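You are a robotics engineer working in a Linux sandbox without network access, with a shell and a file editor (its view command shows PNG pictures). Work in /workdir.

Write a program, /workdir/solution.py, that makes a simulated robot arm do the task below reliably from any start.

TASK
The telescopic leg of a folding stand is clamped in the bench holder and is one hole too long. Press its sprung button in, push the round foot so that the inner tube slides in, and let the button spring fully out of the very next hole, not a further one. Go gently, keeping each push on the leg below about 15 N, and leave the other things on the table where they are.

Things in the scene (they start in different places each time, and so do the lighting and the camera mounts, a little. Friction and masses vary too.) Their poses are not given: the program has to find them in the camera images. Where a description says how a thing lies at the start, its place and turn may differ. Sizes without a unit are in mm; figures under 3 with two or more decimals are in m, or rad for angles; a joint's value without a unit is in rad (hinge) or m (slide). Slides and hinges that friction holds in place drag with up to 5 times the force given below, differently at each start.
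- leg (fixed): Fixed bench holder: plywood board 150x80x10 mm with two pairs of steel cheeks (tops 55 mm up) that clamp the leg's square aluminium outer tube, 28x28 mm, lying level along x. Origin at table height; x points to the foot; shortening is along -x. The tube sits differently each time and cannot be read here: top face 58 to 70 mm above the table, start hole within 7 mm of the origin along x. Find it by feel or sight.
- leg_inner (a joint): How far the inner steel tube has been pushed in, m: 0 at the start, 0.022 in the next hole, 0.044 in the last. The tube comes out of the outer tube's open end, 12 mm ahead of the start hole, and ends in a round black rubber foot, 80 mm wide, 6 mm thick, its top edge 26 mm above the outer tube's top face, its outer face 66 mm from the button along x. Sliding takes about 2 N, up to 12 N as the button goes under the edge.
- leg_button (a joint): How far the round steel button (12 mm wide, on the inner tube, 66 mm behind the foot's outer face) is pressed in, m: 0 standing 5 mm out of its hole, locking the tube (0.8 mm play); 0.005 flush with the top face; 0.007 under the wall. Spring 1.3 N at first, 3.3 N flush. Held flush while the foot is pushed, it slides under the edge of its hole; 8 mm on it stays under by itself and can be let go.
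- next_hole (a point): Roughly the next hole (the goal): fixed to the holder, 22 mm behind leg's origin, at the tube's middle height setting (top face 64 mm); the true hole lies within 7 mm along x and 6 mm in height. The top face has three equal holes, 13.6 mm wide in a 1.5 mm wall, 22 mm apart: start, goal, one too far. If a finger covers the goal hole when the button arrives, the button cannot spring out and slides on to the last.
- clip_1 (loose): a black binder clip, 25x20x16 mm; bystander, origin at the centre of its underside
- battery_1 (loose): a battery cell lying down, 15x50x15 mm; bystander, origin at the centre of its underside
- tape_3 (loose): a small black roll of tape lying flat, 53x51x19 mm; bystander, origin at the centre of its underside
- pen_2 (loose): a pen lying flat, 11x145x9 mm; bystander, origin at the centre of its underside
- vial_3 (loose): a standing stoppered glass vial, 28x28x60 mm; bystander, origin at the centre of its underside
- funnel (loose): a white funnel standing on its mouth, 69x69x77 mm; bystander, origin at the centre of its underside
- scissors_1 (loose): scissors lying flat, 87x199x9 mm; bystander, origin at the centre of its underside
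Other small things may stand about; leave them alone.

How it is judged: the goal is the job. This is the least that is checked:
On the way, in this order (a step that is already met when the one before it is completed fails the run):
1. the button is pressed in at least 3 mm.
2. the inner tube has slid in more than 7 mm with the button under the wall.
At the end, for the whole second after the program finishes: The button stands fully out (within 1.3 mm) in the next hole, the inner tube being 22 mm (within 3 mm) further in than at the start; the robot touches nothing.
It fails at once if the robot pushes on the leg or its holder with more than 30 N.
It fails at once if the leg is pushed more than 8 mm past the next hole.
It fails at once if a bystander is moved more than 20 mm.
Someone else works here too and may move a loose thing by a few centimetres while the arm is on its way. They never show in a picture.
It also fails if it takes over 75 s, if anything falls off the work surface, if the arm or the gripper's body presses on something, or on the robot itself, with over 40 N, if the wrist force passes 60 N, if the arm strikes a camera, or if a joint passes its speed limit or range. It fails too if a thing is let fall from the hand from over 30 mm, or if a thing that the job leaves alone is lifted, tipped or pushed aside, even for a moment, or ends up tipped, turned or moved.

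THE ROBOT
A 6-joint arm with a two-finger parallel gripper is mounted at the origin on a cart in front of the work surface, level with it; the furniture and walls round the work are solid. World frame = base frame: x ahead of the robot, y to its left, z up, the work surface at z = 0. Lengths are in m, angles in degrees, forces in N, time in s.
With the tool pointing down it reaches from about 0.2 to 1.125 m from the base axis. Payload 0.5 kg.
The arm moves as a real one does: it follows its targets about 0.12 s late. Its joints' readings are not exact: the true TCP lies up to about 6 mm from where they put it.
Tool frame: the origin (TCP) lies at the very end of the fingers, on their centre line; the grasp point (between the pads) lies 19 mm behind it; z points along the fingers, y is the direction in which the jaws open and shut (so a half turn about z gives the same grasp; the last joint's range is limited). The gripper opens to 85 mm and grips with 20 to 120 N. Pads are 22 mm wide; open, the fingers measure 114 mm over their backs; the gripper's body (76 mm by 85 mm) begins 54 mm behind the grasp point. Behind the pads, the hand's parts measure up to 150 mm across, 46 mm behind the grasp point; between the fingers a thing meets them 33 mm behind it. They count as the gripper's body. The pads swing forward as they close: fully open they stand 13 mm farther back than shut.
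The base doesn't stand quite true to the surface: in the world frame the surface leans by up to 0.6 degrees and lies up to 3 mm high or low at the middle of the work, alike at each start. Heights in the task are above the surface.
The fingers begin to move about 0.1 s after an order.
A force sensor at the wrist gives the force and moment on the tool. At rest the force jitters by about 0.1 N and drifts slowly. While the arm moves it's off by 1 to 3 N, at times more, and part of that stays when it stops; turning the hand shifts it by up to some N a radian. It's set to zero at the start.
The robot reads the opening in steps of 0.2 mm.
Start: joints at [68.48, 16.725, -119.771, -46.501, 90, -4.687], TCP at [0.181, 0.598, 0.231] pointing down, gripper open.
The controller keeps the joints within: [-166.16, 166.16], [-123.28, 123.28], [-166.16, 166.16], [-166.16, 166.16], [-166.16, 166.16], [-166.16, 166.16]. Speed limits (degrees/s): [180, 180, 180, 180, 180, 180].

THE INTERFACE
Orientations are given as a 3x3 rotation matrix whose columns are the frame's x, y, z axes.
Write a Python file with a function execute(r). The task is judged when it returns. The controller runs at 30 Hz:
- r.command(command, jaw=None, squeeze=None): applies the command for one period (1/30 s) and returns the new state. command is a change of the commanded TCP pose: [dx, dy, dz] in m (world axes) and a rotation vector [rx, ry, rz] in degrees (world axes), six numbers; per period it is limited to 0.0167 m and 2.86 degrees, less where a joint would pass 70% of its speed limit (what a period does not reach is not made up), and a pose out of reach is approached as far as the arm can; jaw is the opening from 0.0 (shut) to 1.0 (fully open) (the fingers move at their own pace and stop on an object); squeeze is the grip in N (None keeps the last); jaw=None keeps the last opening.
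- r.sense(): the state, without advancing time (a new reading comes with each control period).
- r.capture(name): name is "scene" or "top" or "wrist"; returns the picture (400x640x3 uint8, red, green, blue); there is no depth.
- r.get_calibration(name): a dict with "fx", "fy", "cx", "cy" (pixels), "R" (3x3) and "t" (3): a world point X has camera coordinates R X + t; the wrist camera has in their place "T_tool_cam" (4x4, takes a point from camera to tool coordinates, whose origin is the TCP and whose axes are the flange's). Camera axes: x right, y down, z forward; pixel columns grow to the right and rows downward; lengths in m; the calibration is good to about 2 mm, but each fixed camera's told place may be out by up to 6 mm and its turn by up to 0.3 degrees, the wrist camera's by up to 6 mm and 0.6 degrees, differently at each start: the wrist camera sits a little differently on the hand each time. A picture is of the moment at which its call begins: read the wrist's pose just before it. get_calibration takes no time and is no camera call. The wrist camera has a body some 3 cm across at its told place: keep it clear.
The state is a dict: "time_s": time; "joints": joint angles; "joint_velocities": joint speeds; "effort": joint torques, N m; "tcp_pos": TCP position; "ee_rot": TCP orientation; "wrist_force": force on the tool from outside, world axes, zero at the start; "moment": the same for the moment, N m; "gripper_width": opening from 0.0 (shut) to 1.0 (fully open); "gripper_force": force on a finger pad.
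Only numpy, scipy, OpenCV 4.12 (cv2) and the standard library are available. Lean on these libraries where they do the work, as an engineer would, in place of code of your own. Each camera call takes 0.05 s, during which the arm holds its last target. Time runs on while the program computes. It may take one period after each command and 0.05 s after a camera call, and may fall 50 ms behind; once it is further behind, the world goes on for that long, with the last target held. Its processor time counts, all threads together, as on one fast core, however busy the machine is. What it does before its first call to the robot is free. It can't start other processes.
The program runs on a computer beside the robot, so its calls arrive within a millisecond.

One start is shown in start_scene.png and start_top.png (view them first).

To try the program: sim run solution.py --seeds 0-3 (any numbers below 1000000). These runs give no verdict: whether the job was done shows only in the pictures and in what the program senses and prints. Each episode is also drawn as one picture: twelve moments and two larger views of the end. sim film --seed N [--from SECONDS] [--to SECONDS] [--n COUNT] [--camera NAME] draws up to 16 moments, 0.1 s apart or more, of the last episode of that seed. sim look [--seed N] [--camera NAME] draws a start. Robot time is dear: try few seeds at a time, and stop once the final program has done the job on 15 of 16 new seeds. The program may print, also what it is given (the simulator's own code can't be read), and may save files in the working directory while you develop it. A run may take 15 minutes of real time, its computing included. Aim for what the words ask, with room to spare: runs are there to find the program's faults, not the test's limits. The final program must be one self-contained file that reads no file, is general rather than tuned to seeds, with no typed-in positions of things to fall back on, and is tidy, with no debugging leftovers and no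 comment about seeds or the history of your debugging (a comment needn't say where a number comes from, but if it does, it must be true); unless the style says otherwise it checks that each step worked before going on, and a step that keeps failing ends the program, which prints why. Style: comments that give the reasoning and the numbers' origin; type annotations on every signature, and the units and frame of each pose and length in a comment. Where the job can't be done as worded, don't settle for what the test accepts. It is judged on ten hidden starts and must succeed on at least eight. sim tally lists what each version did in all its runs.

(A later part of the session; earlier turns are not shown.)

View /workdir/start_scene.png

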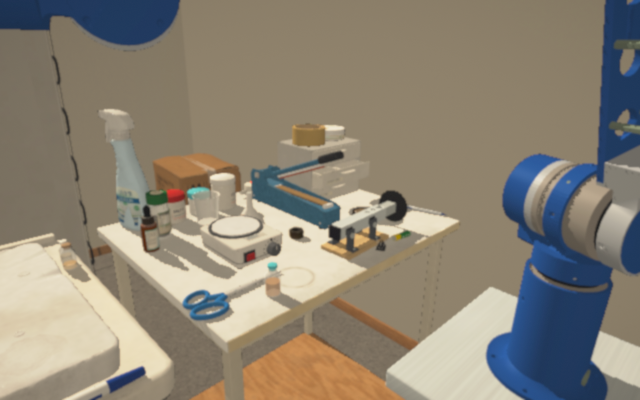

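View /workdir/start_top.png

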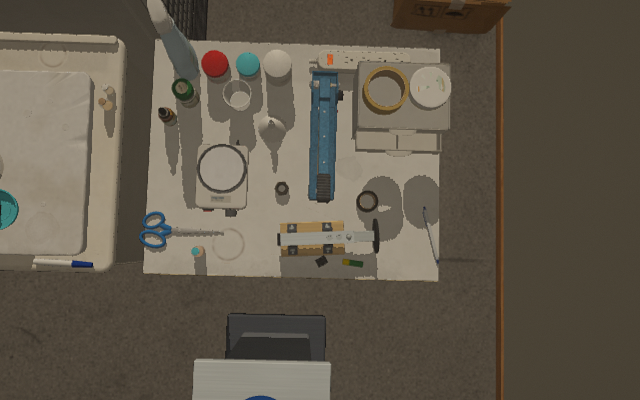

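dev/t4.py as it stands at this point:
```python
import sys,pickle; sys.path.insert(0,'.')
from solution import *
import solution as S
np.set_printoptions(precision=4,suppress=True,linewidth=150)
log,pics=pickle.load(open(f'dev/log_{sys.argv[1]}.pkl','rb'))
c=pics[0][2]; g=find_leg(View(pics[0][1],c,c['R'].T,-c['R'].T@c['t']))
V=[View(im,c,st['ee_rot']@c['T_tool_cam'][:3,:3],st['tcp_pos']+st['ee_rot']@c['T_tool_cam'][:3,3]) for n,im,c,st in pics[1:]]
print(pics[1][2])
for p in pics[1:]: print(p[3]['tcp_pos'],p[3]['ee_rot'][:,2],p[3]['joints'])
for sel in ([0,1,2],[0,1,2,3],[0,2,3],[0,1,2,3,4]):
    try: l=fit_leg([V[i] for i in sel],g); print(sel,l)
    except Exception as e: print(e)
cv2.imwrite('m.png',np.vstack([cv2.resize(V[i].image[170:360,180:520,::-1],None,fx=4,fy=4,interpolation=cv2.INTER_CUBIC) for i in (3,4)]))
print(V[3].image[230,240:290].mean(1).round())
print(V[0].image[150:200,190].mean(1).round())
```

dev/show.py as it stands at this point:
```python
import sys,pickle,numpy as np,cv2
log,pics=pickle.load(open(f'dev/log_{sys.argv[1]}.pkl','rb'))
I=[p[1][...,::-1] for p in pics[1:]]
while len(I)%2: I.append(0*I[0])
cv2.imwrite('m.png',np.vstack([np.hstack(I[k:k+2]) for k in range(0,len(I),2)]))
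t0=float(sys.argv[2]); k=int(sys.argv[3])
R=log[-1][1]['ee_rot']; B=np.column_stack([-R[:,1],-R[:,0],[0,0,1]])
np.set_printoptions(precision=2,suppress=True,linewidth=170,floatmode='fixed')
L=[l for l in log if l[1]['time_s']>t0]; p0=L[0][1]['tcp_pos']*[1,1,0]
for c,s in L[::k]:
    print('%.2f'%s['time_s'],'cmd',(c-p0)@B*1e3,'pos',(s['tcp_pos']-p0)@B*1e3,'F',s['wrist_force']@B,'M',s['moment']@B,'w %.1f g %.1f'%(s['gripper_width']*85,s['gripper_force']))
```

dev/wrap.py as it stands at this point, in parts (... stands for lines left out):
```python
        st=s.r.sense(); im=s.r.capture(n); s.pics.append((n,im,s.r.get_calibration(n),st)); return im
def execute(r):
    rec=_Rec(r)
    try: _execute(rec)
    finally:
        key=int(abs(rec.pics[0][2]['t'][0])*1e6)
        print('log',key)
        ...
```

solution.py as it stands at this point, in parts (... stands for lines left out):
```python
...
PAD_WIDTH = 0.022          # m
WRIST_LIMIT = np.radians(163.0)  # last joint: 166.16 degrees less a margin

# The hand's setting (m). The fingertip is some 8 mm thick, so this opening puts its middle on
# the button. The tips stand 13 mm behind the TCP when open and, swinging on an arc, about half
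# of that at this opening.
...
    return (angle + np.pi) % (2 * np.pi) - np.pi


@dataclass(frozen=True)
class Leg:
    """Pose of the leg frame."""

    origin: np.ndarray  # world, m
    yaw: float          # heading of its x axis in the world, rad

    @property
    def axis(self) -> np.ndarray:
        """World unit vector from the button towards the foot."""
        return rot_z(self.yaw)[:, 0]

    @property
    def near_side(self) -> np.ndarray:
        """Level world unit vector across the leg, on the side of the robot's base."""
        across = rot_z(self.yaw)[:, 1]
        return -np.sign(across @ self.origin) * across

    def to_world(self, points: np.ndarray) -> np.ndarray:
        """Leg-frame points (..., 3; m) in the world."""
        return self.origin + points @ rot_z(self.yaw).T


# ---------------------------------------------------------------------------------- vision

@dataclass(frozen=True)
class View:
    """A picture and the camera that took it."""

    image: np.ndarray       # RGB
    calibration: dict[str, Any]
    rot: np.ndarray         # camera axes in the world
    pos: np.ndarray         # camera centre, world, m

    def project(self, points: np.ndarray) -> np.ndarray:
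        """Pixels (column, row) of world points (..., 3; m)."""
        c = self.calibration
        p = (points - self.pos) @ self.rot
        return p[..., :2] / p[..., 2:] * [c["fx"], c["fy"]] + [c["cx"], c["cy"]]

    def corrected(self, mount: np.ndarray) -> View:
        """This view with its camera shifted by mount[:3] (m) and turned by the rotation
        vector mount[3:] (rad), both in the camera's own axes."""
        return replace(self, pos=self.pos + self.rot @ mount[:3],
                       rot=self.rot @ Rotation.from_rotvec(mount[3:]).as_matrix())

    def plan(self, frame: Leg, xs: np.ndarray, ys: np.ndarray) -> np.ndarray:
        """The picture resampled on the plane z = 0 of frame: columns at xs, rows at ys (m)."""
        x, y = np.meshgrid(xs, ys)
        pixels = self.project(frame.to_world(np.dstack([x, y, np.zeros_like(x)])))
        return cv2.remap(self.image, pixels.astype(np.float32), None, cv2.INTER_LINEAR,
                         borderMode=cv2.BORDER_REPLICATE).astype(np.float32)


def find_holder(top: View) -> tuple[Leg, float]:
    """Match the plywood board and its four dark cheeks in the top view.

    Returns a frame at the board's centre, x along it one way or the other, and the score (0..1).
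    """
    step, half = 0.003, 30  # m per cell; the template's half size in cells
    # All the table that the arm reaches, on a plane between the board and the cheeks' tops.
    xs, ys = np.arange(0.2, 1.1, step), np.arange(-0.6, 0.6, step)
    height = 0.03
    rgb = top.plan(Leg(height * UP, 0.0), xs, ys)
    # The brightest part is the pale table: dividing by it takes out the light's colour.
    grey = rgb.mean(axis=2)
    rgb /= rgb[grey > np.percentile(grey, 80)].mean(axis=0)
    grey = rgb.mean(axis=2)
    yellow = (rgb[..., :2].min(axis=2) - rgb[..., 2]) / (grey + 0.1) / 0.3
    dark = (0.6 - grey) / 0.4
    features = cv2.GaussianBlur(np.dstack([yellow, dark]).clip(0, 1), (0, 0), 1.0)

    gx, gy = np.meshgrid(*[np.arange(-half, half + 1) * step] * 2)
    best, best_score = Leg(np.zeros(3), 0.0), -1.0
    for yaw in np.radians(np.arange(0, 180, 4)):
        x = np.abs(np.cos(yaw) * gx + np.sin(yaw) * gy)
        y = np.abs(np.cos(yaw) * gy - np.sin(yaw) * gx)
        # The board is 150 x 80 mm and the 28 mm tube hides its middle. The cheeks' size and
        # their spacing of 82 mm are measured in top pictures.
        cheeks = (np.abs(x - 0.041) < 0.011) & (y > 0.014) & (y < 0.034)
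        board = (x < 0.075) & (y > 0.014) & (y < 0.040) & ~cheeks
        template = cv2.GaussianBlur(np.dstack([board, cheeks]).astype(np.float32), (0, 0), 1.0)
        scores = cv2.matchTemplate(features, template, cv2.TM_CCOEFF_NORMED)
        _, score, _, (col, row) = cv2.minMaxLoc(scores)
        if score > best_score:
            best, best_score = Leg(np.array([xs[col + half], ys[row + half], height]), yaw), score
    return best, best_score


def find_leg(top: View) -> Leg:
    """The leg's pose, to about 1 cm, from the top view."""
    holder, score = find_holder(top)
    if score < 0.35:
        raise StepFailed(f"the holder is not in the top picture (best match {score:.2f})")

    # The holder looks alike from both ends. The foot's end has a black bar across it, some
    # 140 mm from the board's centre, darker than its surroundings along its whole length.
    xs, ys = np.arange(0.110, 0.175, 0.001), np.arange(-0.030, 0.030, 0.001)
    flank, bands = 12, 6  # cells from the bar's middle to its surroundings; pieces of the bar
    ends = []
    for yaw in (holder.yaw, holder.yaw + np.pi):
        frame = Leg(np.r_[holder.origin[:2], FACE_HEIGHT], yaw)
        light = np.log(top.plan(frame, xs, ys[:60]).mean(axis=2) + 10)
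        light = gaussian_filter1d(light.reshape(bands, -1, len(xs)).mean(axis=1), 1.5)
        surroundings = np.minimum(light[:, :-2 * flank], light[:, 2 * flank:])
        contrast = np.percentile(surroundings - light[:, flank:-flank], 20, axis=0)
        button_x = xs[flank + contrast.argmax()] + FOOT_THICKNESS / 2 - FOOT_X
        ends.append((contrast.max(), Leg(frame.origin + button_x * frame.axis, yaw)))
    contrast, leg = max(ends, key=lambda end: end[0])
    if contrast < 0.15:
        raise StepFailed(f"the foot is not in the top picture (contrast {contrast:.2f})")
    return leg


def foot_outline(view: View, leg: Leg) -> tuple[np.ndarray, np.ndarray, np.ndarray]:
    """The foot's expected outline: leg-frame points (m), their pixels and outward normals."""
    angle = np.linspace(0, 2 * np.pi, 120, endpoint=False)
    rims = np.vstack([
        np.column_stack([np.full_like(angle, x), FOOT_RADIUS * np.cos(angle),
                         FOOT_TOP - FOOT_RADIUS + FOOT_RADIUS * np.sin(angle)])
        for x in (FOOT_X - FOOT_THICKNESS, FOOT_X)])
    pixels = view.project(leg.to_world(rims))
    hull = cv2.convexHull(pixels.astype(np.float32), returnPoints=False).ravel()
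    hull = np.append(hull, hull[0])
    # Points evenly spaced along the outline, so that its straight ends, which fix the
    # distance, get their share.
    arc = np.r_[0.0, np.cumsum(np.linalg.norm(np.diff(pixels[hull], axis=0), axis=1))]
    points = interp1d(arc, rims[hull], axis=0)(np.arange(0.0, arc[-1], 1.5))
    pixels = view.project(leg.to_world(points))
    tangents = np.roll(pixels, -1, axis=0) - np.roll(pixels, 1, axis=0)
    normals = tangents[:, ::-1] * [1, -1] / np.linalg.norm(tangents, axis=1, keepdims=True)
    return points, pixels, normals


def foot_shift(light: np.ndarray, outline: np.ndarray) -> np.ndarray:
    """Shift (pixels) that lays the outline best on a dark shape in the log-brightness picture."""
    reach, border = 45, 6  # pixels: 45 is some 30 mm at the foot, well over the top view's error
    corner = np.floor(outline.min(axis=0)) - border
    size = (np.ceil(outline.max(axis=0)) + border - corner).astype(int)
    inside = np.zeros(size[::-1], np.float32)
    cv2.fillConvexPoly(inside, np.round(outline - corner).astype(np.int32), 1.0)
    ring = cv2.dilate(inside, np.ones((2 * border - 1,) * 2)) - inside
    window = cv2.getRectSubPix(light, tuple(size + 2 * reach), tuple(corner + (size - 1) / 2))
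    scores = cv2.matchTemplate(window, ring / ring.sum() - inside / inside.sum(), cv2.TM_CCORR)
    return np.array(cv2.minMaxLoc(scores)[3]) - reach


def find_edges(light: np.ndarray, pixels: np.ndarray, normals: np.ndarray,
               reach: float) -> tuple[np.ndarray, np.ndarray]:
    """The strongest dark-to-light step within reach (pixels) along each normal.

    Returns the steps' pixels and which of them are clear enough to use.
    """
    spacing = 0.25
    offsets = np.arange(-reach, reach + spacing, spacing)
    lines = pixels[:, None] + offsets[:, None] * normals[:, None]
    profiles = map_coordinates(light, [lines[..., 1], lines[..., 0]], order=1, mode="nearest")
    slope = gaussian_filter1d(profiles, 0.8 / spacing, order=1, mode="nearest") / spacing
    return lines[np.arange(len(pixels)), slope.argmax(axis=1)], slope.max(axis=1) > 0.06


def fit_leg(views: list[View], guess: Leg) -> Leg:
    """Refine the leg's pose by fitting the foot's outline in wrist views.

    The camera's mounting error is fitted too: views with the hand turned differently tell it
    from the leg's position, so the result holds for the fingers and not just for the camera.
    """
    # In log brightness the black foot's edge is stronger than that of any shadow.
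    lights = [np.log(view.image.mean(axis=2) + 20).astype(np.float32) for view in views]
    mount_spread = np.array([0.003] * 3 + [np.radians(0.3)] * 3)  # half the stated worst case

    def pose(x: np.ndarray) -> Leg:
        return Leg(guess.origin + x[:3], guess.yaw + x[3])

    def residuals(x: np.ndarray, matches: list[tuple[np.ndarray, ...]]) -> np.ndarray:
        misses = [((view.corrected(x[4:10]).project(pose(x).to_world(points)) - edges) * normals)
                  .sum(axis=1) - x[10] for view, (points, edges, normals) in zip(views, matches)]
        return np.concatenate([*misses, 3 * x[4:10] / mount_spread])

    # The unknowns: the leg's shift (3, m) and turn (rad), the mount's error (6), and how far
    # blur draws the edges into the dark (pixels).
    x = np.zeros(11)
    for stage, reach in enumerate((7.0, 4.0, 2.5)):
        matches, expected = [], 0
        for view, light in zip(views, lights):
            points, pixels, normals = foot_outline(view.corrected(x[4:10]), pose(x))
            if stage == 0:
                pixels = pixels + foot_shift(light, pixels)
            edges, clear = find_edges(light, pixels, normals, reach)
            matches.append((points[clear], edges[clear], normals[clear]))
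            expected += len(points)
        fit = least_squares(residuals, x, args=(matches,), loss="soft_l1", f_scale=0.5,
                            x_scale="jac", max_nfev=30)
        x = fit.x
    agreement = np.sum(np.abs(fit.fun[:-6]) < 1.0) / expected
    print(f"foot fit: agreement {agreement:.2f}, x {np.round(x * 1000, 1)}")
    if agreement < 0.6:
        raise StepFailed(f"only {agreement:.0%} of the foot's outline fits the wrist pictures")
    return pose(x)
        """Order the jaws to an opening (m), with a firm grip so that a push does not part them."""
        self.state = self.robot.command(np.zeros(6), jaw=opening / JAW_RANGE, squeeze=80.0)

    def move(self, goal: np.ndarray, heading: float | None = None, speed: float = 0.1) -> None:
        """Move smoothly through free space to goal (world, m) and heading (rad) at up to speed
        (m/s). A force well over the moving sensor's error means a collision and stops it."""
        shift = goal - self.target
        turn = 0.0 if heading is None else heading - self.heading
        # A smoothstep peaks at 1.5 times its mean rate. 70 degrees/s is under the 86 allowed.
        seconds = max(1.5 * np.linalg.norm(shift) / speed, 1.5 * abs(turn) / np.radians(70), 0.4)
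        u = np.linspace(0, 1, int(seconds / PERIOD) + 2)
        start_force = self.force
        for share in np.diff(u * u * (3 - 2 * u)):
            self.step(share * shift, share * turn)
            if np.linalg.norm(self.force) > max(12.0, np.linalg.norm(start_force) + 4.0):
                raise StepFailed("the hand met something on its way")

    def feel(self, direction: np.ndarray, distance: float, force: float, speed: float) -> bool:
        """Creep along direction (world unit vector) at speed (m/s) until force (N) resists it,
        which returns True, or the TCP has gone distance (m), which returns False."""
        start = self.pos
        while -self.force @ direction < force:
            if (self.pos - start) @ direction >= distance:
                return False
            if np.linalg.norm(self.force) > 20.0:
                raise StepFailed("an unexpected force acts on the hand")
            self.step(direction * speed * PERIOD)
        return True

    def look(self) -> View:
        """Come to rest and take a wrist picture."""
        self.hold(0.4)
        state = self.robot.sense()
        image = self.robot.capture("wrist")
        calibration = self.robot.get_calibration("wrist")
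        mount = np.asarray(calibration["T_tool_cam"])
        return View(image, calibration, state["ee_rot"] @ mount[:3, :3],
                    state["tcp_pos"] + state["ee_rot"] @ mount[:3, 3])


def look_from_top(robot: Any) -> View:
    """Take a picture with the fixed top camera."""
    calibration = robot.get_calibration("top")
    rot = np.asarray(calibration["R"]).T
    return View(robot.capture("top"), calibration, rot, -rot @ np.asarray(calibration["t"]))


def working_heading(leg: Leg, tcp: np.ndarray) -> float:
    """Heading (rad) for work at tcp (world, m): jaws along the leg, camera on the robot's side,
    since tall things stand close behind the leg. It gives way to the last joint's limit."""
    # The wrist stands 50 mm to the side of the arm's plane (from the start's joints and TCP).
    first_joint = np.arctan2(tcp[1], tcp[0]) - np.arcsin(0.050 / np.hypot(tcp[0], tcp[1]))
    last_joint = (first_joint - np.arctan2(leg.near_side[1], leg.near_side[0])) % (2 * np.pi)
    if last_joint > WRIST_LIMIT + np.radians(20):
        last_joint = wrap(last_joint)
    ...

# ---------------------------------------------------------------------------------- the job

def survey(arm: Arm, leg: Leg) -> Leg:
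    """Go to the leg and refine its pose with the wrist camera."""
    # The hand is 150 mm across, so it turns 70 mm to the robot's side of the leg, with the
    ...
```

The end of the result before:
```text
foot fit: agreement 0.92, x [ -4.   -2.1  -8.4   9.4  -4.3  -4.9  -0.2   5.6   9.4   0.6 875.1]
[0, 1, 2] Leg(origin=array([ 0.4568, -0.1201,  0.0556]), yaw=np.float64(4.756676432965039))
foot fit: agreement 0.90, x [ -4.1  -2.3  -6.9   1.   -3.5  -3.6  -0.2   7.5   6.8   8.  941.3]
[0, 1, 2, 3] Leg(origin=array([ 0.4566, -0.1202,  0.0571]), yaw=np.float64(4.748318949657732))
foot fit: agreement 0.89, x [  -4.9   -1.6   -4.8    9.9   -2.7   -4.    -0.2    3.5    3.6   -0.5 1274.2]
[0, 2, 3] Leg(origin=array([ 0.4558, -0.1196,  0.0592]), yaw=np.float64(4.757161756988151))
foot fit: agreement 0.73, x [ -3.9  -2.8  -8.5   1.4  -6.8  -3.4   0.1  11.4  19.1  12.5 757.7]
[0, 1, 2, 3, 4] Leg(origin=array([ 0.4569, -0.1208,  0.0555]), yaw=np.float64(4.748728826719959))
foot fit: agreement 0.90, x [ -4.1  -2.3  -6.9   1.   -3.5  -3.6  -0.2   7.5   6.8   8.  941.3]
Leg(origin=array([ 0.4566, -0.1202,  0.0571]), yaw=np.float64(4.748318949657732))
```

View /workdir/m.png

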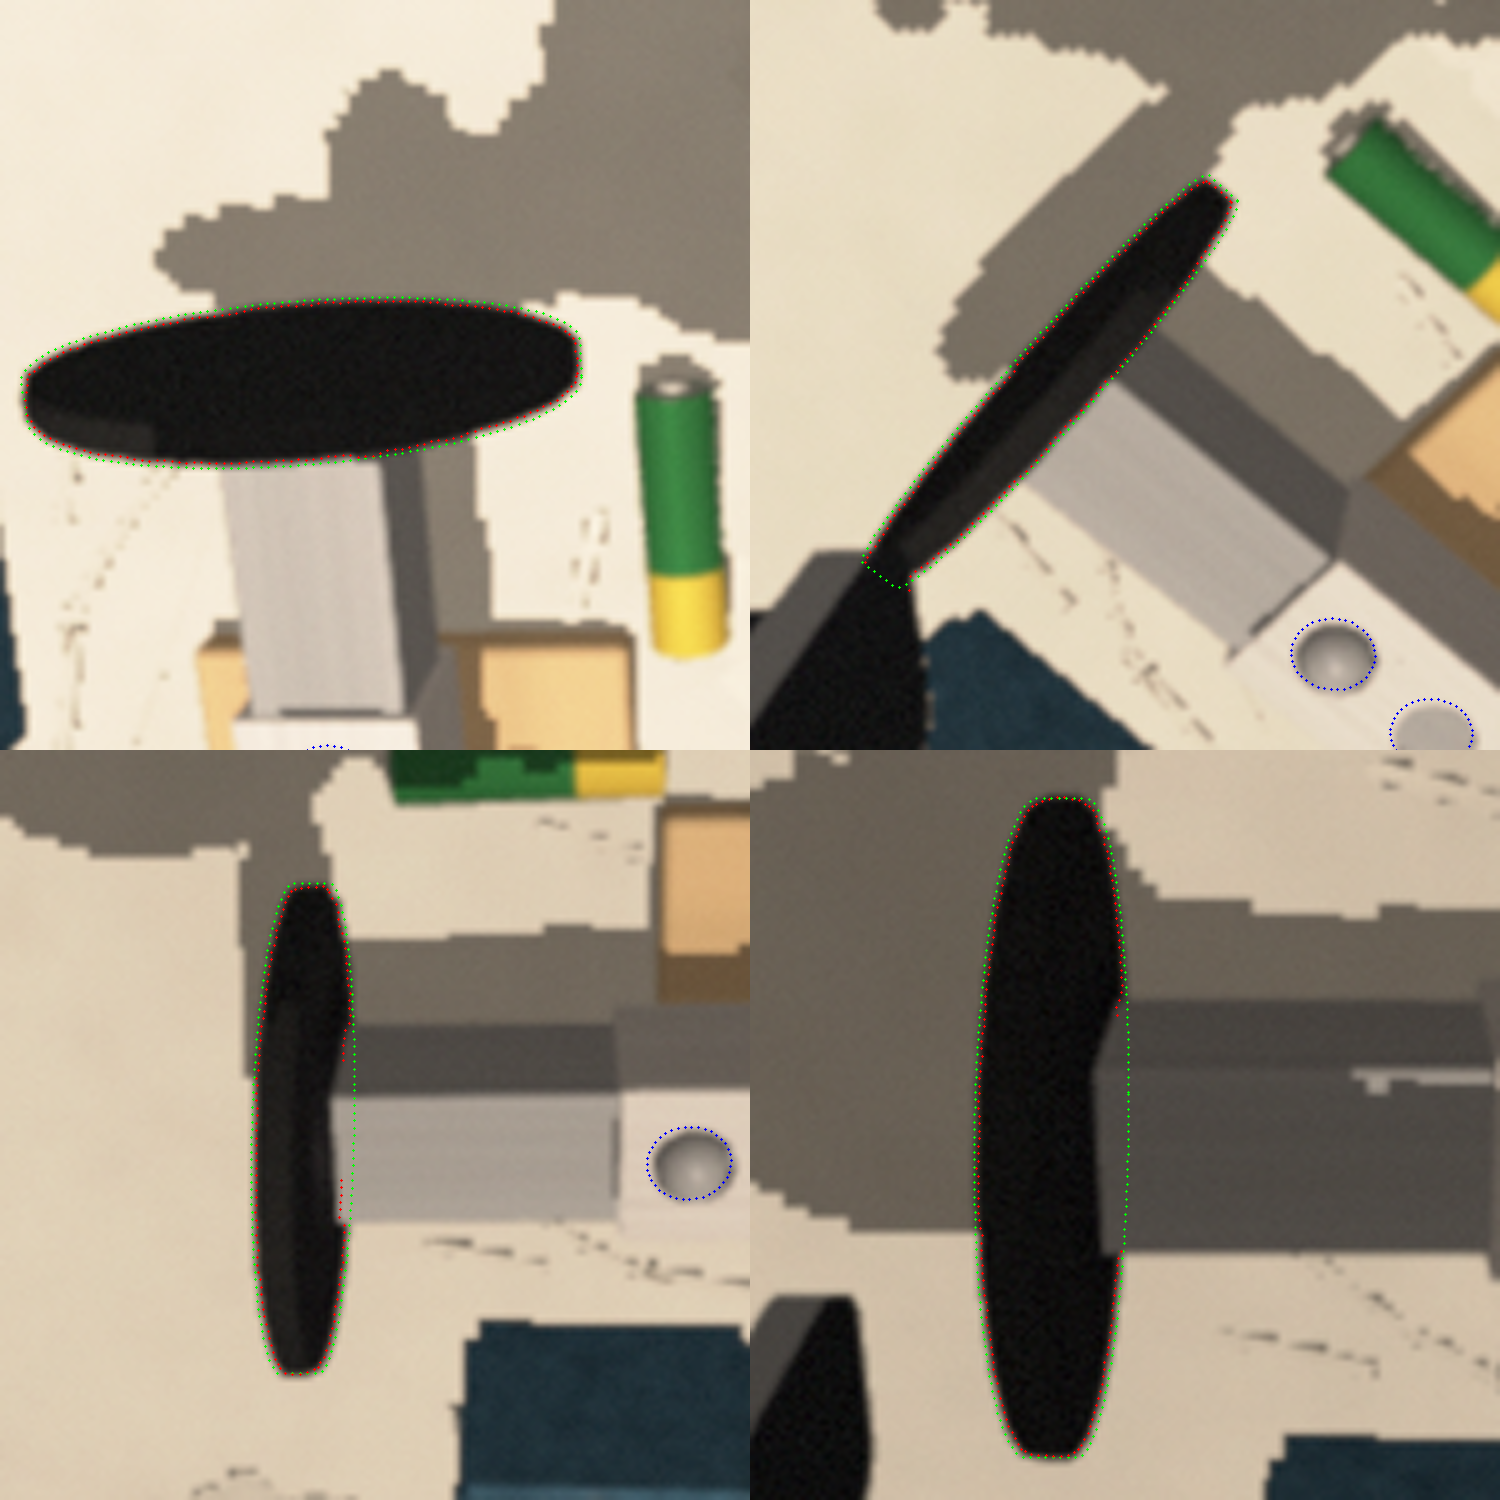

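```bash
cd /workdir; python3 - <<'E'
s=open('solution.py').read()
a=s.index("# The hand's setting"); b=s.index("UP = np")
s=s[:a]+'''# The fingertips (m).
TIP_THICKNESS = 0.007      # measured in a wrist picture
TIP_SETBACK = 0.006        # behind the TCP: 13 mm when open, on an arc, so about 6 at 62 mm

# Forces (N).
TOUCH_FORCE = 3.0          # clear of the creeping sensor's error, which is under 1 N
PRESS_FORCES = (5.0, 6.5, 8.0)  # one for each try; the flush button's spring gives 3.3 N
PUSH_LIMIT = 14.0          # over the 12 N at the hole's edge, under the 15 N allowed

'''+s[b:]
s=s.replace('''    # In log brightness the black foot's edge is stronger than that of any shadow.
    lights = [np.log(view.image.mean(axis=2) + 20).astype(np.float32) for view in views]
''','''    greys = [view.image.mean(axis=2, dtype=np.float32) / 100 for view in views]
''').replace('''    for stage, reach in enumerate((7.0, 4.0, 2.5)):
        matches, expected = [], 0
        for view, light in zip(views, lights):
''','''    for stage, reach in enumerate((7.0, 4.0, 2.5, 2.0)):
        matches, expected = [], 0
        for view, grey in zip(views, greys):
            # In log brightness the black foot's edge beats any shadow's, which suits the wide
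            # searches; plain brightness places the edge more truly.
            light = np.log(grey + 0.2) if stage < 2 else grey
''').replace('loss="soft_l1"','loss="cauchy"').replace("slope.max(axis=1) > 0.06","slope.max(axis=1) > 0.04").replace("The strongest dark-to-light step","The strongest dark-to-light step")
a=s.index("    def move(self"); b=s.index("    def look(self")
s=s[:a]+'''    def move(self, goal: np.ndarray, heading: float | None = None, speed: float = 0.1) -> None:
        """Move smoothly through free space to goal (world, m) and heading (rad) at up to speed
        (m/s). A force well over the moving sensor's error means a collision and stops it."""
        shift = goal - self.target
        turn = 0.0 if heading is None else heading - self.heading
        # A smoothstep peaks at 1.5 times its mean rate. 70 degrees/s is under the 86 allowed.
        seconds = max(1.5 * np.linalg.norm(shift) / speed, 1.5 * abs(turn) / np.radians(70), 0.4)
        u = np.linspace(0, 1, int(seconds / PERIOD) + 2)
        for share in np.diff(u * u * (3 - 2 * u)):
            self.step(share * shift, share * turn)
            if np.linalg.norm(self.force) > 12.0:
                raise StepFailed("the hand met something on its way")

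    def correction(self, error: np.ndarray) -> np.ndarray:
        """One period's shift of the target (m) against a position error (world, m).

        Joint friction leaves the TCP 1 to 3 mm off its target, so fine moves integrate the
        measured error. The gain suits the 0.12 s lag, and the shift is capped at 15 mm/s.
        """
        return np.clip(0.13 * error, -0.0005, 0.0005)

    def settle(self, goal: np.ndarray, tolerance: float = 0.0004) -> None:
        """Bring the measured TCP to within tolerance (m) of a nearby goal (world, m)."""
        for _ in range(round(4.0 / PERIOD)):
            if np.linalg.norm(goal - self.pos) < tolerance:
                return
            self.step(self.correction(goal - self.pos))
        if np.linalg.norm(goal - self.pos) > 0.002:
            raise StepFailed("the hand does not reach its place")

    def feel(self, start: np.ndarray, direction: np.ndarray, distance: float, force: float,
             speed: float = 0.004) -> tuple[bool, np.ndarray]:
        """Creep at speed (m/s) on the line from start (world, m) along direction (unit vector)
        until force (N) resists or the TCP is distance (m) from start.

        Returns whether it was resisted, and rows of distance gone (m) and resisting force (N).
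        """
        trace = []
        while True:
            offset = self.pos - start
            gone, resistance = offset @ direction, -self.force @ direction
            trace.append((gone, resistance))
            if resistance >= force or gone >= distance:
                return resistance >= force, np.array(trace)
            stalled = (self.target - self.pos) @ direction > 0.02
            if stalled or np.linalg.norm(self.force) > 20.0:
                raise StepFailed("something other than the leg holds the hand back")
            self.step(direction * speed * PERIOD + self.correction(gone * direction - offset))

'''+s[b:]
a=s.index("def survey(")
s=s[:a]+'''@dataclass(frozen=True)
class Stance:
    """How the hand stands on the leg: one fingertip on the button, the other pad on the foot."""

    heading: float     # rad
    opening: float     # m
    flush: np.ndarray  # TCP (world, m) with the button flush in the start hole, going by sight


def plan_stance(leg: Leg) -> Stance:
    """The hand's stance for a leg."""
    # Tall things stand close behind the leg; the 22 mm wide fingertip can spare 2 mm for them.
    tip = leg.origin + 0.002 * leg.near_side - TIP_SETBACK * UP
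    heading = working_heading(leg, tip + FOOT_X / 2 * leg.axis)
    # Where the last joint's limit leaves the jaws askew, the pad meets the foot with its edge.
    skew = wrap(heading - np.arctan2(leg.near_side[1], leg.near_side[0]))
    span = (FOOT_X + PAD_WIDTH / 2 * abs(np.sin(skew))) / np.cos(skew)
    opening = span - TIP_THICKNESS / 2
    return Stance(heading, opening, tip + (opening + TIP_THICKNESS) / 2 * rot_z(skew) @ leg.axis)


def survey(arm: Arm, leg: Leg) -> Leg:
    """Go to the leg and refine its pose with the wrist camera; ends above it."""
    # The hand is 150 mm across, so it turns 70 mm to the robot's side of the leg, with the
    # fingertips well above the foot.
    turning = leg.origin + 0.045 * leg.axis + 0.07 * leg.near_side + 0.08 * UP
    heading = working_heading(leg, turning)
    quarter = np.copysign(np.pi / 2, arm.heading - heading)
    # It travels at 0.26 m, over the tallest things near the leg (about 0.2 m).
    arm.move(np.r_[turning[:2], 0.26], heading + quarter, speed=0.35)
    arm.move(turning, speed=0.2)
    views = [arm.look()]
    arm.move(turning + 0.02 * leg.axis, heading + quarter / 2)
    views.append(arm.look())
    arm.move(turning, heading)
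    views.append(arm.look())

    # A last, closer look from above the leg sharpens the height.
    leg = fit_leg(views, leg)
    stance = plan_stance(leg)
    arm.move(stance.flush + 0.010 * leg.axis + 0.010 * leg.near_side + 0.050 * UP, stance.heading)
    views.append(arm.look())
    return fit_leg(views, leg)


def touch_foot(arm: Arm, leg: Leg, expected: np.ndarray) -> np.ndarray:
    """Find the foot's outer face with the pad, within 8 mm of where the TCP is expected (world,
    m) to meet it. Returns the TCP (world, m) at the touch."""
    reach = 0.008
    start = expected + reach * leg.axis
    arm.settle(start, 0.0008)
    arm.tare()
    touched, trace = arm.feel(start, -leg.axis, 2 * reach, TOUCH_FORCE)
    if not touched:
        raise StepFailed("the pad did not meet the foot")
    return start - trace[-1, 0] * leg.axis


def press_button(arm: Arm, leg: Leg, touch: np.ndarray, force: float) -> np.ndarray | None:
    """From the TCP's place at the foot (touch; world, m) press down with force (N).

    Returns the TCP (world, m) with the fingertip on the top face, or None if it did not come
    down on a spring.
    """
    # Stand a little off the foot, so that the pad does not rub on it.
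    start = touch + 0.0012 * leg.axis
    arm.settle(start)
    arm.tare()
    stopped, trace = arm.feel(start, -UP, 0.024, force, speed=0.003)
    gone, resistance = trace.T
    # The spring resists with 1.3 to 3.3 N over the last 5 mm; the bare face would not at all.
    on_spring = (gone > gone[-1] - 0.004) & (gone < gone[-1] - 0.002)
    print("press", gone[-1], np.median(resistance[on_spring]))
    if not stopped or not on_spring.any() or np.median(resistance[on_spring]) < 0.8:
        return None
    return start - gone[-1] * UP


def back_off(arm: Arm, leg: Leg, rise: float) -> None:
    """Take the load off the foot, then lift the hand by rise (m)."""
    goal = arm.pos + 0.003 * leg.axis
    arm.settle(goal + 0.001 * UP, 0.0008)
    arm.settle(goal + rise * UP, 0.0008)


def unlock(arm: Arm, leg: Leg, stance: Stance) -> np.ndarray:
    """Get the button under the wall; ends with the fingertip lifted clear of the holes.

    Returns the TCP (world, m) with the pad on the foot as it stood at first, and the fingertip
    at the top face's height.
    """
    # At this height the fingertip clears the button by 9 mm and the pad overlaps the foot by
    # 12 mm, both more than the camera's error.
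    hover = 0.014
    arm.set_opening(stance.opening)
    arm.move(stance.flush + 0.008 * leg.axis + hover * UP, stance.heading, speed=0.04)
    if abs(arm.state["gripper_width"] * JAW_RANGE - stance.opening) > 0.001:
        raise StepFailed("the jaws did not reach their opening")
    first_touch = touch = touch_foot(arm, leg, stance.flush + hover * UP)
    print("foot vs sight", (touch - stance.flush) @ leg.axis)

    for attempt, force in enumerate(PRESS_FORCES):
        if attempt:
            touch = touch_foot(arm, leg, touch + 0.002 * leg.axis)
        flush = press_button(arm, leg, touch, force)
        if flush is None:
            print("the fingertip did not press the button in")
            arm.settle(touch + 0.003 * leg.axis, 0.0008)
            continue
        print("face vs sight", flush[2] - stance.flush[2])
        home = np.r_[first_touch[:2], flush[2]]
        # The button stays under from 8 mm on; 10 mm allows for the finger's give.
        blocked, trace = arm.feel(home, -leg.axis, 0.010, PUSH_LIMIT)
        print("slide", trace[-1], trace[:, 1].max())
        if not blocked:
            back_off(arm, leg, BUTTON_HEIGHT + 0.004)
            return home
        print(f"the tube stuck after {trace[-1, 0] * 1000:.1f} mm")
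        back_off(arm, leg, touch[2] - flush[2])
    raise StepFailed("the button would not go under the wall")


def push_to_next_hole(arm: Arm, leg: Leg, home: np.ndarray) -> None:
    """Push the foot until the button locks the tube. home is as returned by unlock."""
    start = np.r_[home[:2], arm.pos[2]]
    arm.tare()
    # Up to 15 mm the button is still under the wall, which shows what plain sliding takes.
    blocked, trace = arm.feel(start, -leg.axis, 0.015, PUSH_LIMIT)
    if blocked:
        raise StepFailed(f"the tube stuck after {trace[-1, 0] * 1000:.1f} mm")
    sliding = np.median(trace[-10:, 1])
    # The lock should come at 22.8 mm. Stopping by 26 mm keeps well short of the last hole.
    locked, trace = arm.feel(start, -leg.axis, PITCH + 0.004, min(sliding + 4.0, PUSH_LIMIT),
                             speed=0.003)
    travel = trace[-1, 0]
    print("lock", sliding, trace[-1])
    if not locked or travel < PITCH - 0.002:
        raise StepFailed(f"no lock in the next hole; the push ended at {travel * 1000:.1f} mm")


def check_button(arm: Arm, leg: Leg, home: np.ndarray) -> None:
    """Check with a light touch that the button stands fully out. home is as returned by unlock."""
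    start = np.r_[(arm.pos + 0.002 * leg.axis)[:2], home[2] + BUTTON_HEIGHT + 0.003]
    arm.settle(start)
    arm.tare()
    # The spring gives 1.3 N from the first, so 0.9 N marks the button's top.
    touched, trace = arm.feel(start, -UP, 0.0055, 0.9, speed=0.002)
    height = start[2] - trace[-1, 0] - home[2]
    print("button", touched, height)
    if not touched or height < BUTTON_HEIGHT - 0.0013:
        raise StepFailed(f"the button stands out no more than {height * 1000:.1f} mm")


def execute(r: Any) -> None:
    """Do the job, or stop and say why not."""
    arm = Arm(r)
    try:
        leg = survey(arm, find_leg(look_from_top(r)))
    except StepFailed as failure:
        print(f"Stopped: {failure}.")
        return
    print(leg, plan_stance(leg))
    try:
        home = unlock(arm, leg, plan_stance(leg))
        push_to_next_hole(arm, leg, home)
        check_button(arm, leg, home)
        print("The button is out in the next hole.")
    except StepFailed as failure:
        print(f"Stopped: {failure}.")
    back_off(arm, leg, 0.004)
    arm.move(arm.target + 0.005 * leg.axis + 0.010 * leg.near_side + 0.040 * UP, speed=0.05)
    arm.hold(0.3)
'''
open('solution.py','w').write(s)
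w=open('dev/wrap.py').read().replace("    try: _execute(rec)\n","    try: _execute(rec); rec.capture('wrist')\n"); open('dev/wrap.py','w').write(w)
E
python3 dev/t4.py 84544 | tail -n 12 | head -8; cat solution.py dev/wrap.py > dev/run.py; sim run dev/run.py --seeds 0; python3 dev/show.py 84544 11.5 4
```

View /workdir/m.png

```text
foot fit: agreement 0.92, x [ -2.5  -4.4   1.2 -26.8  -1.6  -0.1  -9.9   9.6  -0.1  35.9 377.3]
[0, 1, 2] Leg(origin=array([ 0.4582, -0.1223,  0.0652]), yaw=np.float64(4.720510828259135))
foot fit: agreement 0.89, x [ -3.8  -2.4   2.   -0.8  -3.4  -0.1  -9.7   9.7   6.7   9.9 419.9]
[0, 1, 2, 3] Leg(origin=array([ 0.457 , -0.1204,  0.066 ]), yaw=np.float64(4.746446277911645))
foot fit: agreement 0.88, x [ -4.7  -1.7   6.2   8.6  -2.7  -0.1 -11.1   5.1   3.    0.  797.9]
[0, 2, 3] Leg(origin=array([ 0.4561, -0.1197,  0.0702]), yaw=np.float64(4.755863884380063))
foot fit: agreement 0.86, x [  -3.5   -2.6 -524.9   -0.3   -3.4 -172.3  489.2    7.3    7.4    9.2  510.4]
[0, 1, 2, 3, 4] Leg(origin=array([ 0.4573, -0.1205, -0.4609]), yaw=np.float64(4.747040198938036))
seed 0: stopped at 23.55 s: the program stopped with an error, or used up its computing time (23.55 s, 0.8 s of it while the program computed)
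  peaks (forces smoothed over 0.04 s; joint_speed as a share of its limit): {'wrist_N': 6.84, 'joint_speed': 0.4}
  printed:
    Traceback (most recent call last):
      File "/workdir/dev/run.py", line 582, in execute
        try: _execute(rec); rec.capture('wrist')
             ~~~~~~~~^^^^^
      File "/workdir/dev/run.py", line 565, in execute
        back_off(arm, leg, 0.004)
        ~~~~~~~~^^^^^^^^^^^^^^^^^
      File "/workdir/dev/run.py", line 477, in back_off
        arm.settle(goal + 0.001 * UP, 0.0008)
        ~~~~~~~~~~^^^^^^^^^^^^^^^^^^^^^^^^^^^
      File "/workdir/dev/run.py", line 344, in settle
        raise StepFailed("the hand does not reach its place")
    program.StepFailed: the hand does not reach its place
    foot fit: agreement 0.96, x [-4.800e+00 -1.700e+00  3.000e+00  9.900e+00 -4.000e+00 -1.000e-01
     -8.500e+00  9.400e+00  8.100e+00  3.000e-01  6.494e+02]
    foot fit: agreement 0.93, x [ 4.000e-01 -4.000e-01 -0.000e+00 -6.800e+00 -3.200e+00 -1.000e-01
     -8.600e+00  9.200e+00  5.200e+00  6.300e+00  6.474e+02]
    Leg(origin=array([ 0.45635115, -0.12009175,  0.06698409]), yaw=np.float64(4.75035729401591)) Stance(heading=np.float64(-3.1036243399585737), opening=np.float64(0.0625), flush=array([ 0.45567167, -0.15489263,  0.06098409]))
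    foot vs sight -0.0009299254126467433
    Stopped: the hand does not reach its place.
    log 84544
seed 0 drawn, picture: /workdir/pics/film_5_0.png
1 run
11.52 cmd [ 1.38 -0.05 74.23] pos [ 0.24  0.44 75.97] F [ 0.93 -1.26 -0.18] M [-0.04 -0.03 -0.00] w 62.5 g 0.0
11.65 cmd [ 1.74 -0.26 73.83] pos [ 0.31  0.57 75.45] F [ 0.80 -1.13  0.22] M [-0.04 -0.03 -0.01] w 62.5 g 0.0
11.78 cmd [ 2.08 -0.53 73.65] pos [ 0.35  0.65 75.14] F [ 0.99 -0.98  0.04] M [-0.03 -0.03 -0.01] w 62.5 g 0.0
11.92 cmd [ 2.39 -0.85 73.59] pos [ 0.39  0.72 75.05] F [ 0.97 -0.89  0.06] M [-0.04 -0.03 -0.01] w 62.5 g 0.0
12.05 cmd [ 2.69 -1.20 73.56] pos [ 0.44  0.80 75.08] F [ 0.87 -1.15 -0.17] M [-0.05 -0.03 -0.01] w 62.5 g 0.0
12.18 cmd [ 2.87 -1.49 73.51] pos [ 1.06  0.66 75.15] F [ 0.86 -0.94  0.03] M [-0.04 -0.03 -0.00] w 62.5 g 0.0
12.32 cmd [ 2.87 -1.49 73.51] pos [ 1.93  0.38 75.19] F [ 0.71 -1.07 -0.15] M [-0.03 -0.02 -0.00] w 62.5 g 0.0
12.45 cmd [ 2.87 -1.49 73.51] pos [ 2.43  0.18 75.19] F [ 0.76 -1.39  0.15] M [-0.05 -0.02 -0.01] w 62.5 g 0.0
12.58 cmd [ 2.87 -1.49 73.51] pos [ 2.68  0.08 75.20] F [ 0.70 -1.06 -0.03] M [-0.04 -0.03 -0.00] w 62.5 g 0.0
12.72 cmd [ 2.61 -1.48 73.46] pos [ 2.77  0.05 75.20] F [ 0.69 -1.13 -0.13] M [-0.04 -0.03 -0.01] w 62.5 g 0.0
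12.85 cmd [ 2.07 -1.38 73.38] pos [ 2.38 -0.66 74.93] F [ 0.77 -1.27 -0.10] M [-0.04 -0.02 -0.01] w 62.5 g 0.0
12.98 cmd [ 1.54 -0.91 73.43] pos [ 2.19 -1.01 74.84] F [ 0.89 -1.08  0.10] M [-0.04 -0.03 -0.01] w 62.5 g 0.0
13.12 cmd [ 1.01 -0.35 73.50] pos [ 2.19 -1.01 74.84] F [ 0.85 -1.04  0.05] M [-0.04 -0.03 -0.01] w 62.5 g 0.0
13.25 cmd [ 0.48  0.21 73.57] pos [ 1.92 -0.90 74.84] F [ 0.98 -1.04  0.02] M [-0.04 -0.04 -0.01] w 62.5 g 0.0
13.38 cmd [-0.05  0.62 73.64] pos [ 0.65 -0.39 74.84] F [ 0.96 -1.08 -0.17] M [-0.04 -0.03 -0.01] w 62.5 g 0.0
13.52 cmd [-0.58  0.76 73.72] pos [-0.62  0.13 74.85] F [ 0.48 -1.43  0.07] M [-0.05 -0.03 -0.01] w 62.5 g 0.0
13.65 cmd [-1.12  0.72 73.84] pos [-1.69  0.23 74.63] F [ 0.96 -1.33 -0.19] M [-0.04 -0.03 -0.00] w 62.5 g 0.0
13.78 cmd [-1.65  0.62 74.04] pos [-2.39  0.36 74.54] F [ 0.99 -1.11  0.08] M [-0.04 -0.03 -0.01] w 62.5 g 0.0
13.92 cmd [-2.18  0.46 74.28] pos [-2.88  0.45 74.47] F [ 1.04 -1.35 -0.05] M [-0.04 -0.03 -0.01] w 62.5 g 0.0
14.05 cmd [-2.72  0.26 74.56] pos [-3.27  0.52 74.41] F [ 0.75 -1.34 -0.01] M [-0.04 -0.04 -0.01] w 62.5 g 0.0
14.18 cmd [-3.25  0.03 74.87] pos [-3.57  0.55 74.36] F [ 0.87 -1.17  0.07] M [-0.04 -0.03 -0.01] w 62.5 g 0.0
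14.32 cmd [-3.78 -0.21 75.20] pos [-3.93  0.60 74.31] F [ 0.86 -1.30  0.12] M [-0.05 -0.03 -0.01] w 62.5 g 0.0
14.45 cmd [-4.32 -0.48 75.57] pos [-4.29  0.64 74.27] F [ 0.96 -1.25 -0.40] M [-0.04 -0.03 -0.01] w 62.5 g 0.0
14.58 cmd [-4.85 -0.80 75.71] pos [-4.78  0.45 75.45] F [ 0.91 -1.01 -0.35] M [-0.04 -0.04 -0.00] w 62.5 g 0.0
14.72 cmd [-5.39 -0.82 75.30] pos [-5.59 -0.34 76.12] F [ 1.15 -1.18 -0.08] M [-0.04 -0.03 -0.01] w 62.5 g 0.0
14.85 cmd [-5.92 -0.50 74.71] pos [-6.32 -0.67 76.03] F [ 1.02 -1.23 -0.21] M [-0.03 -0.02 -0.01] w 62.5 g 0.0
14.98 cmd [-6.45 -0.11 74.18] pos [-6.90 -0.44 76.06] F [ 0.82 -1.46 -0.37] M [-0.05 -0.03 -0.00] w 62.5 g 0.0
15.12 cmd [-6.99  0.01 73.52] pos [-7.02  0.18 76.44] F [ 2.36 -2.17 -0.98] M [-0.22 -0.27 -0.04] w 62.5 g 0.7
15.25 cmd [-7.52 -0.18 72.66] pos [-7.13  0.72 76.85] F [ 3.10 -1.78 -2.09] M [-0.17 -0.39 -0.03] w 62.5 g 1.1
15.38 cmd [-8.06 -0.52 71.67] pos [-7.39  0.92 76.71] F [ 3.47 -2.51  1.62] M [-0.29 -0.49 -0.04] w 62.5 g 1.1
15.52 cmd [-8.60 -1.03 71.00] pos [-7.77  1.19 75.29] F [ 3.38 -1.36  2.08] M [-0.01 -0.52 -0.00] w 62.5 g 1.1
15.65 cmd [-8.20 -1.49 71.17] pos [-8.27  0.72 73.90] F [4.65 0.11 2.81] M [ 0.13 -0.73  0.02] w 62.5 g 1.7
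15.78 cmd [-7.40 -1.77 71.81] pos [-8.33  0.58 73.67] F [4.70 0.83 3.25] M [ 0.27 -0.83  0.05] w 62.5 g 1.9
15.92 cmd [-6.57 -2.02 72.50] pos [-8.36  0.53 73.66] F [4.93 1.10 3.54] M [ 0.33 -0.88  0.06] w 62.5 g 2.0
16.05 cmd [-5.72 -2.17 73.24] pos [-8.47  0.02 73.28] F [5.85 1.90 3.27] M [ 0.50 -1.00  0.07] w 62.5 g 2.4
16.18 cmd [-4.83 -1.92 74.26] pos [-8.46 -1.22 72.51] F [4.03 1.00 2.07] M [ 0.36 -0.64  0.04] w 62.5 g 1.5
16.32 cmd [-3.94 -0.90 75.75] pos [-8.49 -2.94 71.56] F [ 2.16  0.13 -0.00] M [ 0.18 -0.29  0.02] w 62.5 g 0.6
16.45 cmd [-3.07  0.92 77.37] pos [-8.17 -4.03 72.90] F [ 1.14 -1.51 -0.06] M [-0.02 -0.03 -0.01] w 62.5 g 0.0
16.58 cmd [-2.48  2.88 77.99] pos [-6.92 -2.64 75.53] F [ 0.83 -1.49 -0.32] M [-0.04 -0.03 -0.01] w 62.5 g 0.0
16.72 cmd [-2.86  3.45 77.18] pos [-4.73  1.48 77.81] F [ 0.28 -1.14 -0.03] M [-0.03 -0.04 -0.01] w 62.5 g 0.0
16.85 cmd [-4.09  2.39 75.57] pos [-4.20  2.50 78.21] F [ 0.74 -1.29 -0.24] M [-0.05 -0.02 -0.01] w 62.5 g 0.0
16.98 cmd [-5.53  0.95 73.76] pos [-3.34  3.90 79.33] F [ 0.91 -1.01  0.01] M [-0.05 -0.03 -0.01] w 62.5 g 0.0
17.12 cmd [-7.46 -0.98 71.76] pos [-3.10  4.17 79.17] F [ 0.68 -0.85  0.88] M [-0.03 -0.04 -0.01] w 62.5 g 0.0
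17.25 cmd [-8.92 -2.33 70.35] pos [-5.76  0.47 75.31] F [ 1.10 -1.35  0.22] M [-0.05 -0.04 -0.01] w 62.5 g 0.0
17.38 cmd [-8.87 -2.00 70.81] pos [-8.31 -1.61 72.62] F [ 1.17 -1.14 -0.47] M [-0.04 -0.03 -0.01] w 62.5 g 0.0
17.52 cmd [-8.04 -1.10 72.10] pos [-8.38 -1.66 72.46] F [ 3.09 -1.58  0.40] M [-0.12 -0.43 -0.01] w 62.5 g 1.0
17.65 cmd [-7.19 -0.16 73.43] pos [-8.43 -1.85 72.23] F [4.78 0.03 2.93] M [ 0.17 -0.84  0.05] w 62.5 g 1.9
17.78 cmd [-6.32  0.89 75.01] pos [-8.45 -1.97 71.48] F [ 4.37 -1.47  2.33] M [-0.08 -0.74  0.00] w 62.5 g 1.7
17.92 cmd [-5.43  1.97 76.76] pos [-8.45 -1.83 72.34] F [ 2.57 -1.66 -1.99] M [-0.13 -0.37 -0.01] w 62.5 g 1.0
18.05 cmd [-4.61  2.53 77.50] pos [-7.71  0.80 75.74] F [ 0.90 -1.25  0.25] M [-0.03 -0.02 -0.00] w 62.5 g 0.0
18.18 cmd [-4.34  1.73 76.61] pos [-6.82  2.51 77.74] F [ 1.17 -1.12 -0.19] M [-0.03 -0.03 -0.00] w 62.5 g 0.0
18.32 cmd [-4.30  0.49 75.17] pos [-6.83  2.51 77.75] F [ 0.88 -1.17 -0.40] M [-0.05 -0.03 -0.01] w 62.5 g 0.0
18.45 cmd [-4.41 -1.04 73.52] pos [-5.85  3.97 78.94] F [ 0.83 -1.43 -0.01] M [-0.04 -0.03 -0.01] w 62.5 g 0.0
18.58 cmd [-5.15 -3.01 71.52] pos [-4.99  3.05 78.85] F [ 0.64 -1.24  0.45] M [-0.04 -0.03 -0.00] w 62.5 g 0.0
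18.72 cmd [-5.91 -3.79 70.17] pos [-5.92 -0.70 75.26] F [ 0.78 -1.00 -0.01] M [-0.06 -0.04 -0.01] w 62.5 g 0.0
18.85 cmd [-6.16 -2.91 70.64] pos [-6.68 -2.51 72.62] F [ 0.57 -1.30 -0.25] M [-0.05 -0.03 -0.01] w 62.5 g 0.0
18.98 cmd [-6.18 -1.53 71.99] pos [-6.74 -2.61 72.29] F [ 1.08 -0.97 -0.14] M [-0.04 -0.04 -0.01] w 62.5 g 0.0
19.12 cmd [-6.12  0.02 73.49] pos [-7.34 -3.77 71.39] F [ 1.08 -1.32  0.42] M [-0.03 -0.04 -0.01] w 62.5 g 0.0
19.25 cmd [-5.80  2.00 75.46] pos [-6.89 -3.10 70.96] F [ 0.73 -1.71 -0.18] M [-0.04 -0.03 -0.00] w 62.5 g 0.0
19.38 cmd [-6.00  3.11 77.15] pos [-5.82 -0.02 73.51] F [ 1.19 -1.26 -0.56] M [-0.03 -0.04 -0.00] w 62.5 g 0.0
19.52 cmd [-6.46  2.66 77.25] pos [-6.16  2.18 76.63] F [ 1.02 -1.00  0.30] M [-0.03 -0.03 -0.01] w 62.5 g 0.0
19.65 cmd [-5.31  2.32 77.31] pos [-6.60  2.77 77.88] F [ 0.41 -0.93  0.04] M [-0.03 -0.01 -0.01] w 62.5 g 0.0
19.78 cmd [-3.67  2.10 77.31] pos [-6.44  2.88 78.39] F [ 0.79 -0.92  0.14] M [-0.03 -0.03 -0.01] w 62.5 g 0.0
19.92 cmd [-2.04  1.90 77.18] pos [-6.51  2.70 78.31] F [ 0.65 -1.02 -0.01] M [-0.03 -0.01 -0.01] w 62.5 g 0.0
20.05 cmd [-0.70  1.67 77.02] pos [-4.59  3.00 78.63] F [ 1.07 -1.22 -0.45] M [-0.03 -0.03 -0.01] w 62.5 g 0.0
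20.18 cmd [-0.49  1.40 76.70] pos [-2.59  2.61 78.76] F [ 0.91 -1.15  0.06] M [-0.04 -0.03 -0.00] w 62.5 g 0.0
20.32 cmd [-1.11  1.37 76.36] pos [-1.71  2.26 78.76] F [ 0.89 -1.03 -0.05] M [-0.05 -0.03 -0.01] w 62.5 g 0.0
20.45 cmd [-1.97  1.45 76.02] pos [-1.67  2.25 78.76] F [ 0.84 -1.10 -0.03] M [-0.04 -0.03 -0.01] w 62.5 g 0.0
20.58 cmd [-2.89  1.45 75.62] pos [-1.41  2.75 79.16] F [ 0.87 -0.94 -0.03] M [-0.04 -0.03 -0.00] w 62.5 g 0.0
20.72 cmd [-3.95  1.16 74.99] pos [-1.11  3.31 79.60] F [ 0.94 -1.17 -0.40] M [-0.04 -0.02 -0.01] w 62.5 g 0.0
20.85 cmd [-5.15  0.59 74.28] pos [-1.45  3.40 78.75] F [ 1.19 -1.02  0.45] M [-0.04 -0.04 -0.01] w 62.5 g 0.0
20.98 cmd [-5.67  0.39 74.36] pos [-3.90  1.69 76.73] F [ 1.35 -1.19 -0.14] M [-0.05 -0.02 -0.01] w 62.5 g 0.0
21.12 cmd [-5.03  0.94 75.26] pos [-5.31  1.18 76.14] F [ 0.75 -0.86 -0.11] M [-0.03 -0.03 -0.01] w 62.5 g 0.0
21.25 cmd [-3.96  1.55 76.28] pos [-5.50  1.17 76.08] F [ 1.03 -0.58  0.39] M [-0.03 -0.04 -0.00] w 62.5 g 0.0
21.38 cmd [-2.71  2.45 77.55] pos [-6.19 -0.15 75.06] F [ 0.72 -1.24  0.01] M [-0.03 -0.03 -0.01] w 62.5 g 0.0
21.52 cmd [-1.15  3.94 79.30] pos [-6.12 -0.03 74.71] F [ 0.84 -1.58 -0.34] M [-0.04 -0.03 -0.00] w 62.5 g 0.0
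21.65 cmd [-0.03  4.57 80.54] pos [-4.43  3.24 77.76] F [ 0.18 -1.15 -0.09] M [-0.03 -0.03 -0.01] w 62.5 g 0.0
21.78 cmd [ 0.23  3.70 80.13] pos [-2.88  4.78 80.36] F [ 0.32 -0.75  0.11] M [-0.03 -0.03 -0.01] w 62.5 g 0.0
21.92 cmd [-0.28  2.52 78.82] pos [-1.61  4.42 80.78] F [ 0.69 -1.12  0.52] M [-0.03 -0.03 -0.01] w 62.5 g 0.0
22.05 cmd [-1.40  1.42 77.34] pos [-0.43  5.23 81.61] F [ 0.85 -1.30  0.06] M [-0.04 -0.03 -0.01] w 62.5 g 0.0
22.18 cmd [-2.95 -0.10 75.40] pos [-0.78  4.48 81.95] F [ 0.79 -1.04 -0.42] M [-0.05 -0.02 -0.02] w 62.5 g 0.0
22.32 cmd [-4.02 -0.69 73.64] pos [-2.18  1.84 79.93] F [ 0.23 -0.83  0.41] M [-0.04 -0.02 -0.01] w 62.5 g 0.0
22.45 cmd [-4.42  0.00 73.35] pos [-3.07  0.13 76.76] F [ 0.51 -1.14 -0.05] M [-0.05 -0.03 -0.01] w 62.5 g 0.0
22.58 cmd [-4.52  1.27 74.40] pos [-3.26 -0.23 75.42] F [ 1.00 -1.10 -0.04] M [-0.04 -0.03 -0.01] w 62.5 g 0.0
22.72 cmd [-4.41  2.58 75.80] pos [-4.46 -0.26 75.11] F [ 1.04 -1.10  0.18] M [-0.03 -0.03  0.00] w 62.5 g 0.0
22.85 cmd [-3.47  4.12 77.59] pos [-5.76 -0.28 74.29] F [ 0.49 -0.89 -0.22] M [-0.04 -0.02 -0.01] w 62.5 g 0.0
22.98 cmd [-2.34  5.05 79.53] pos [-4.91  2.15 75.04] F [ 0.81 -1.81 -0.55] M [-0.03 -0.04 -0.00] w 62.5 g 0.0
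23.12 cmd [-1.76  4.72 80.53] pos [-3.84  4.23 78.20] F [ 0.65 -1.28  0.08] M [-0.03 -0.03 -0.01] w 62.5 g 0.0
23.25 cmd [-1.60  3.60 79.96] pos [-3.48  4.90 80.50] F [ 0.82 -1.18  0.22] M [-0.04 -0.03 -0.01] w 62.5 g 0.0
23.38 cmd [-1.54  2.26 78.60] pos [-3.44  4.99 80.82] F [ 0.80 -1.13 -0.06] M [-0.04 -0.02 -0.01] w 62.5 g 0.0
23.52 cmd [-1.60  0.71 77.03] pos [-2.71  6.05 81.78] F [ 0.41 -1.02 -0.02] M [-0.03 -0.04 -0.01] w 62.5 g 0.0
```

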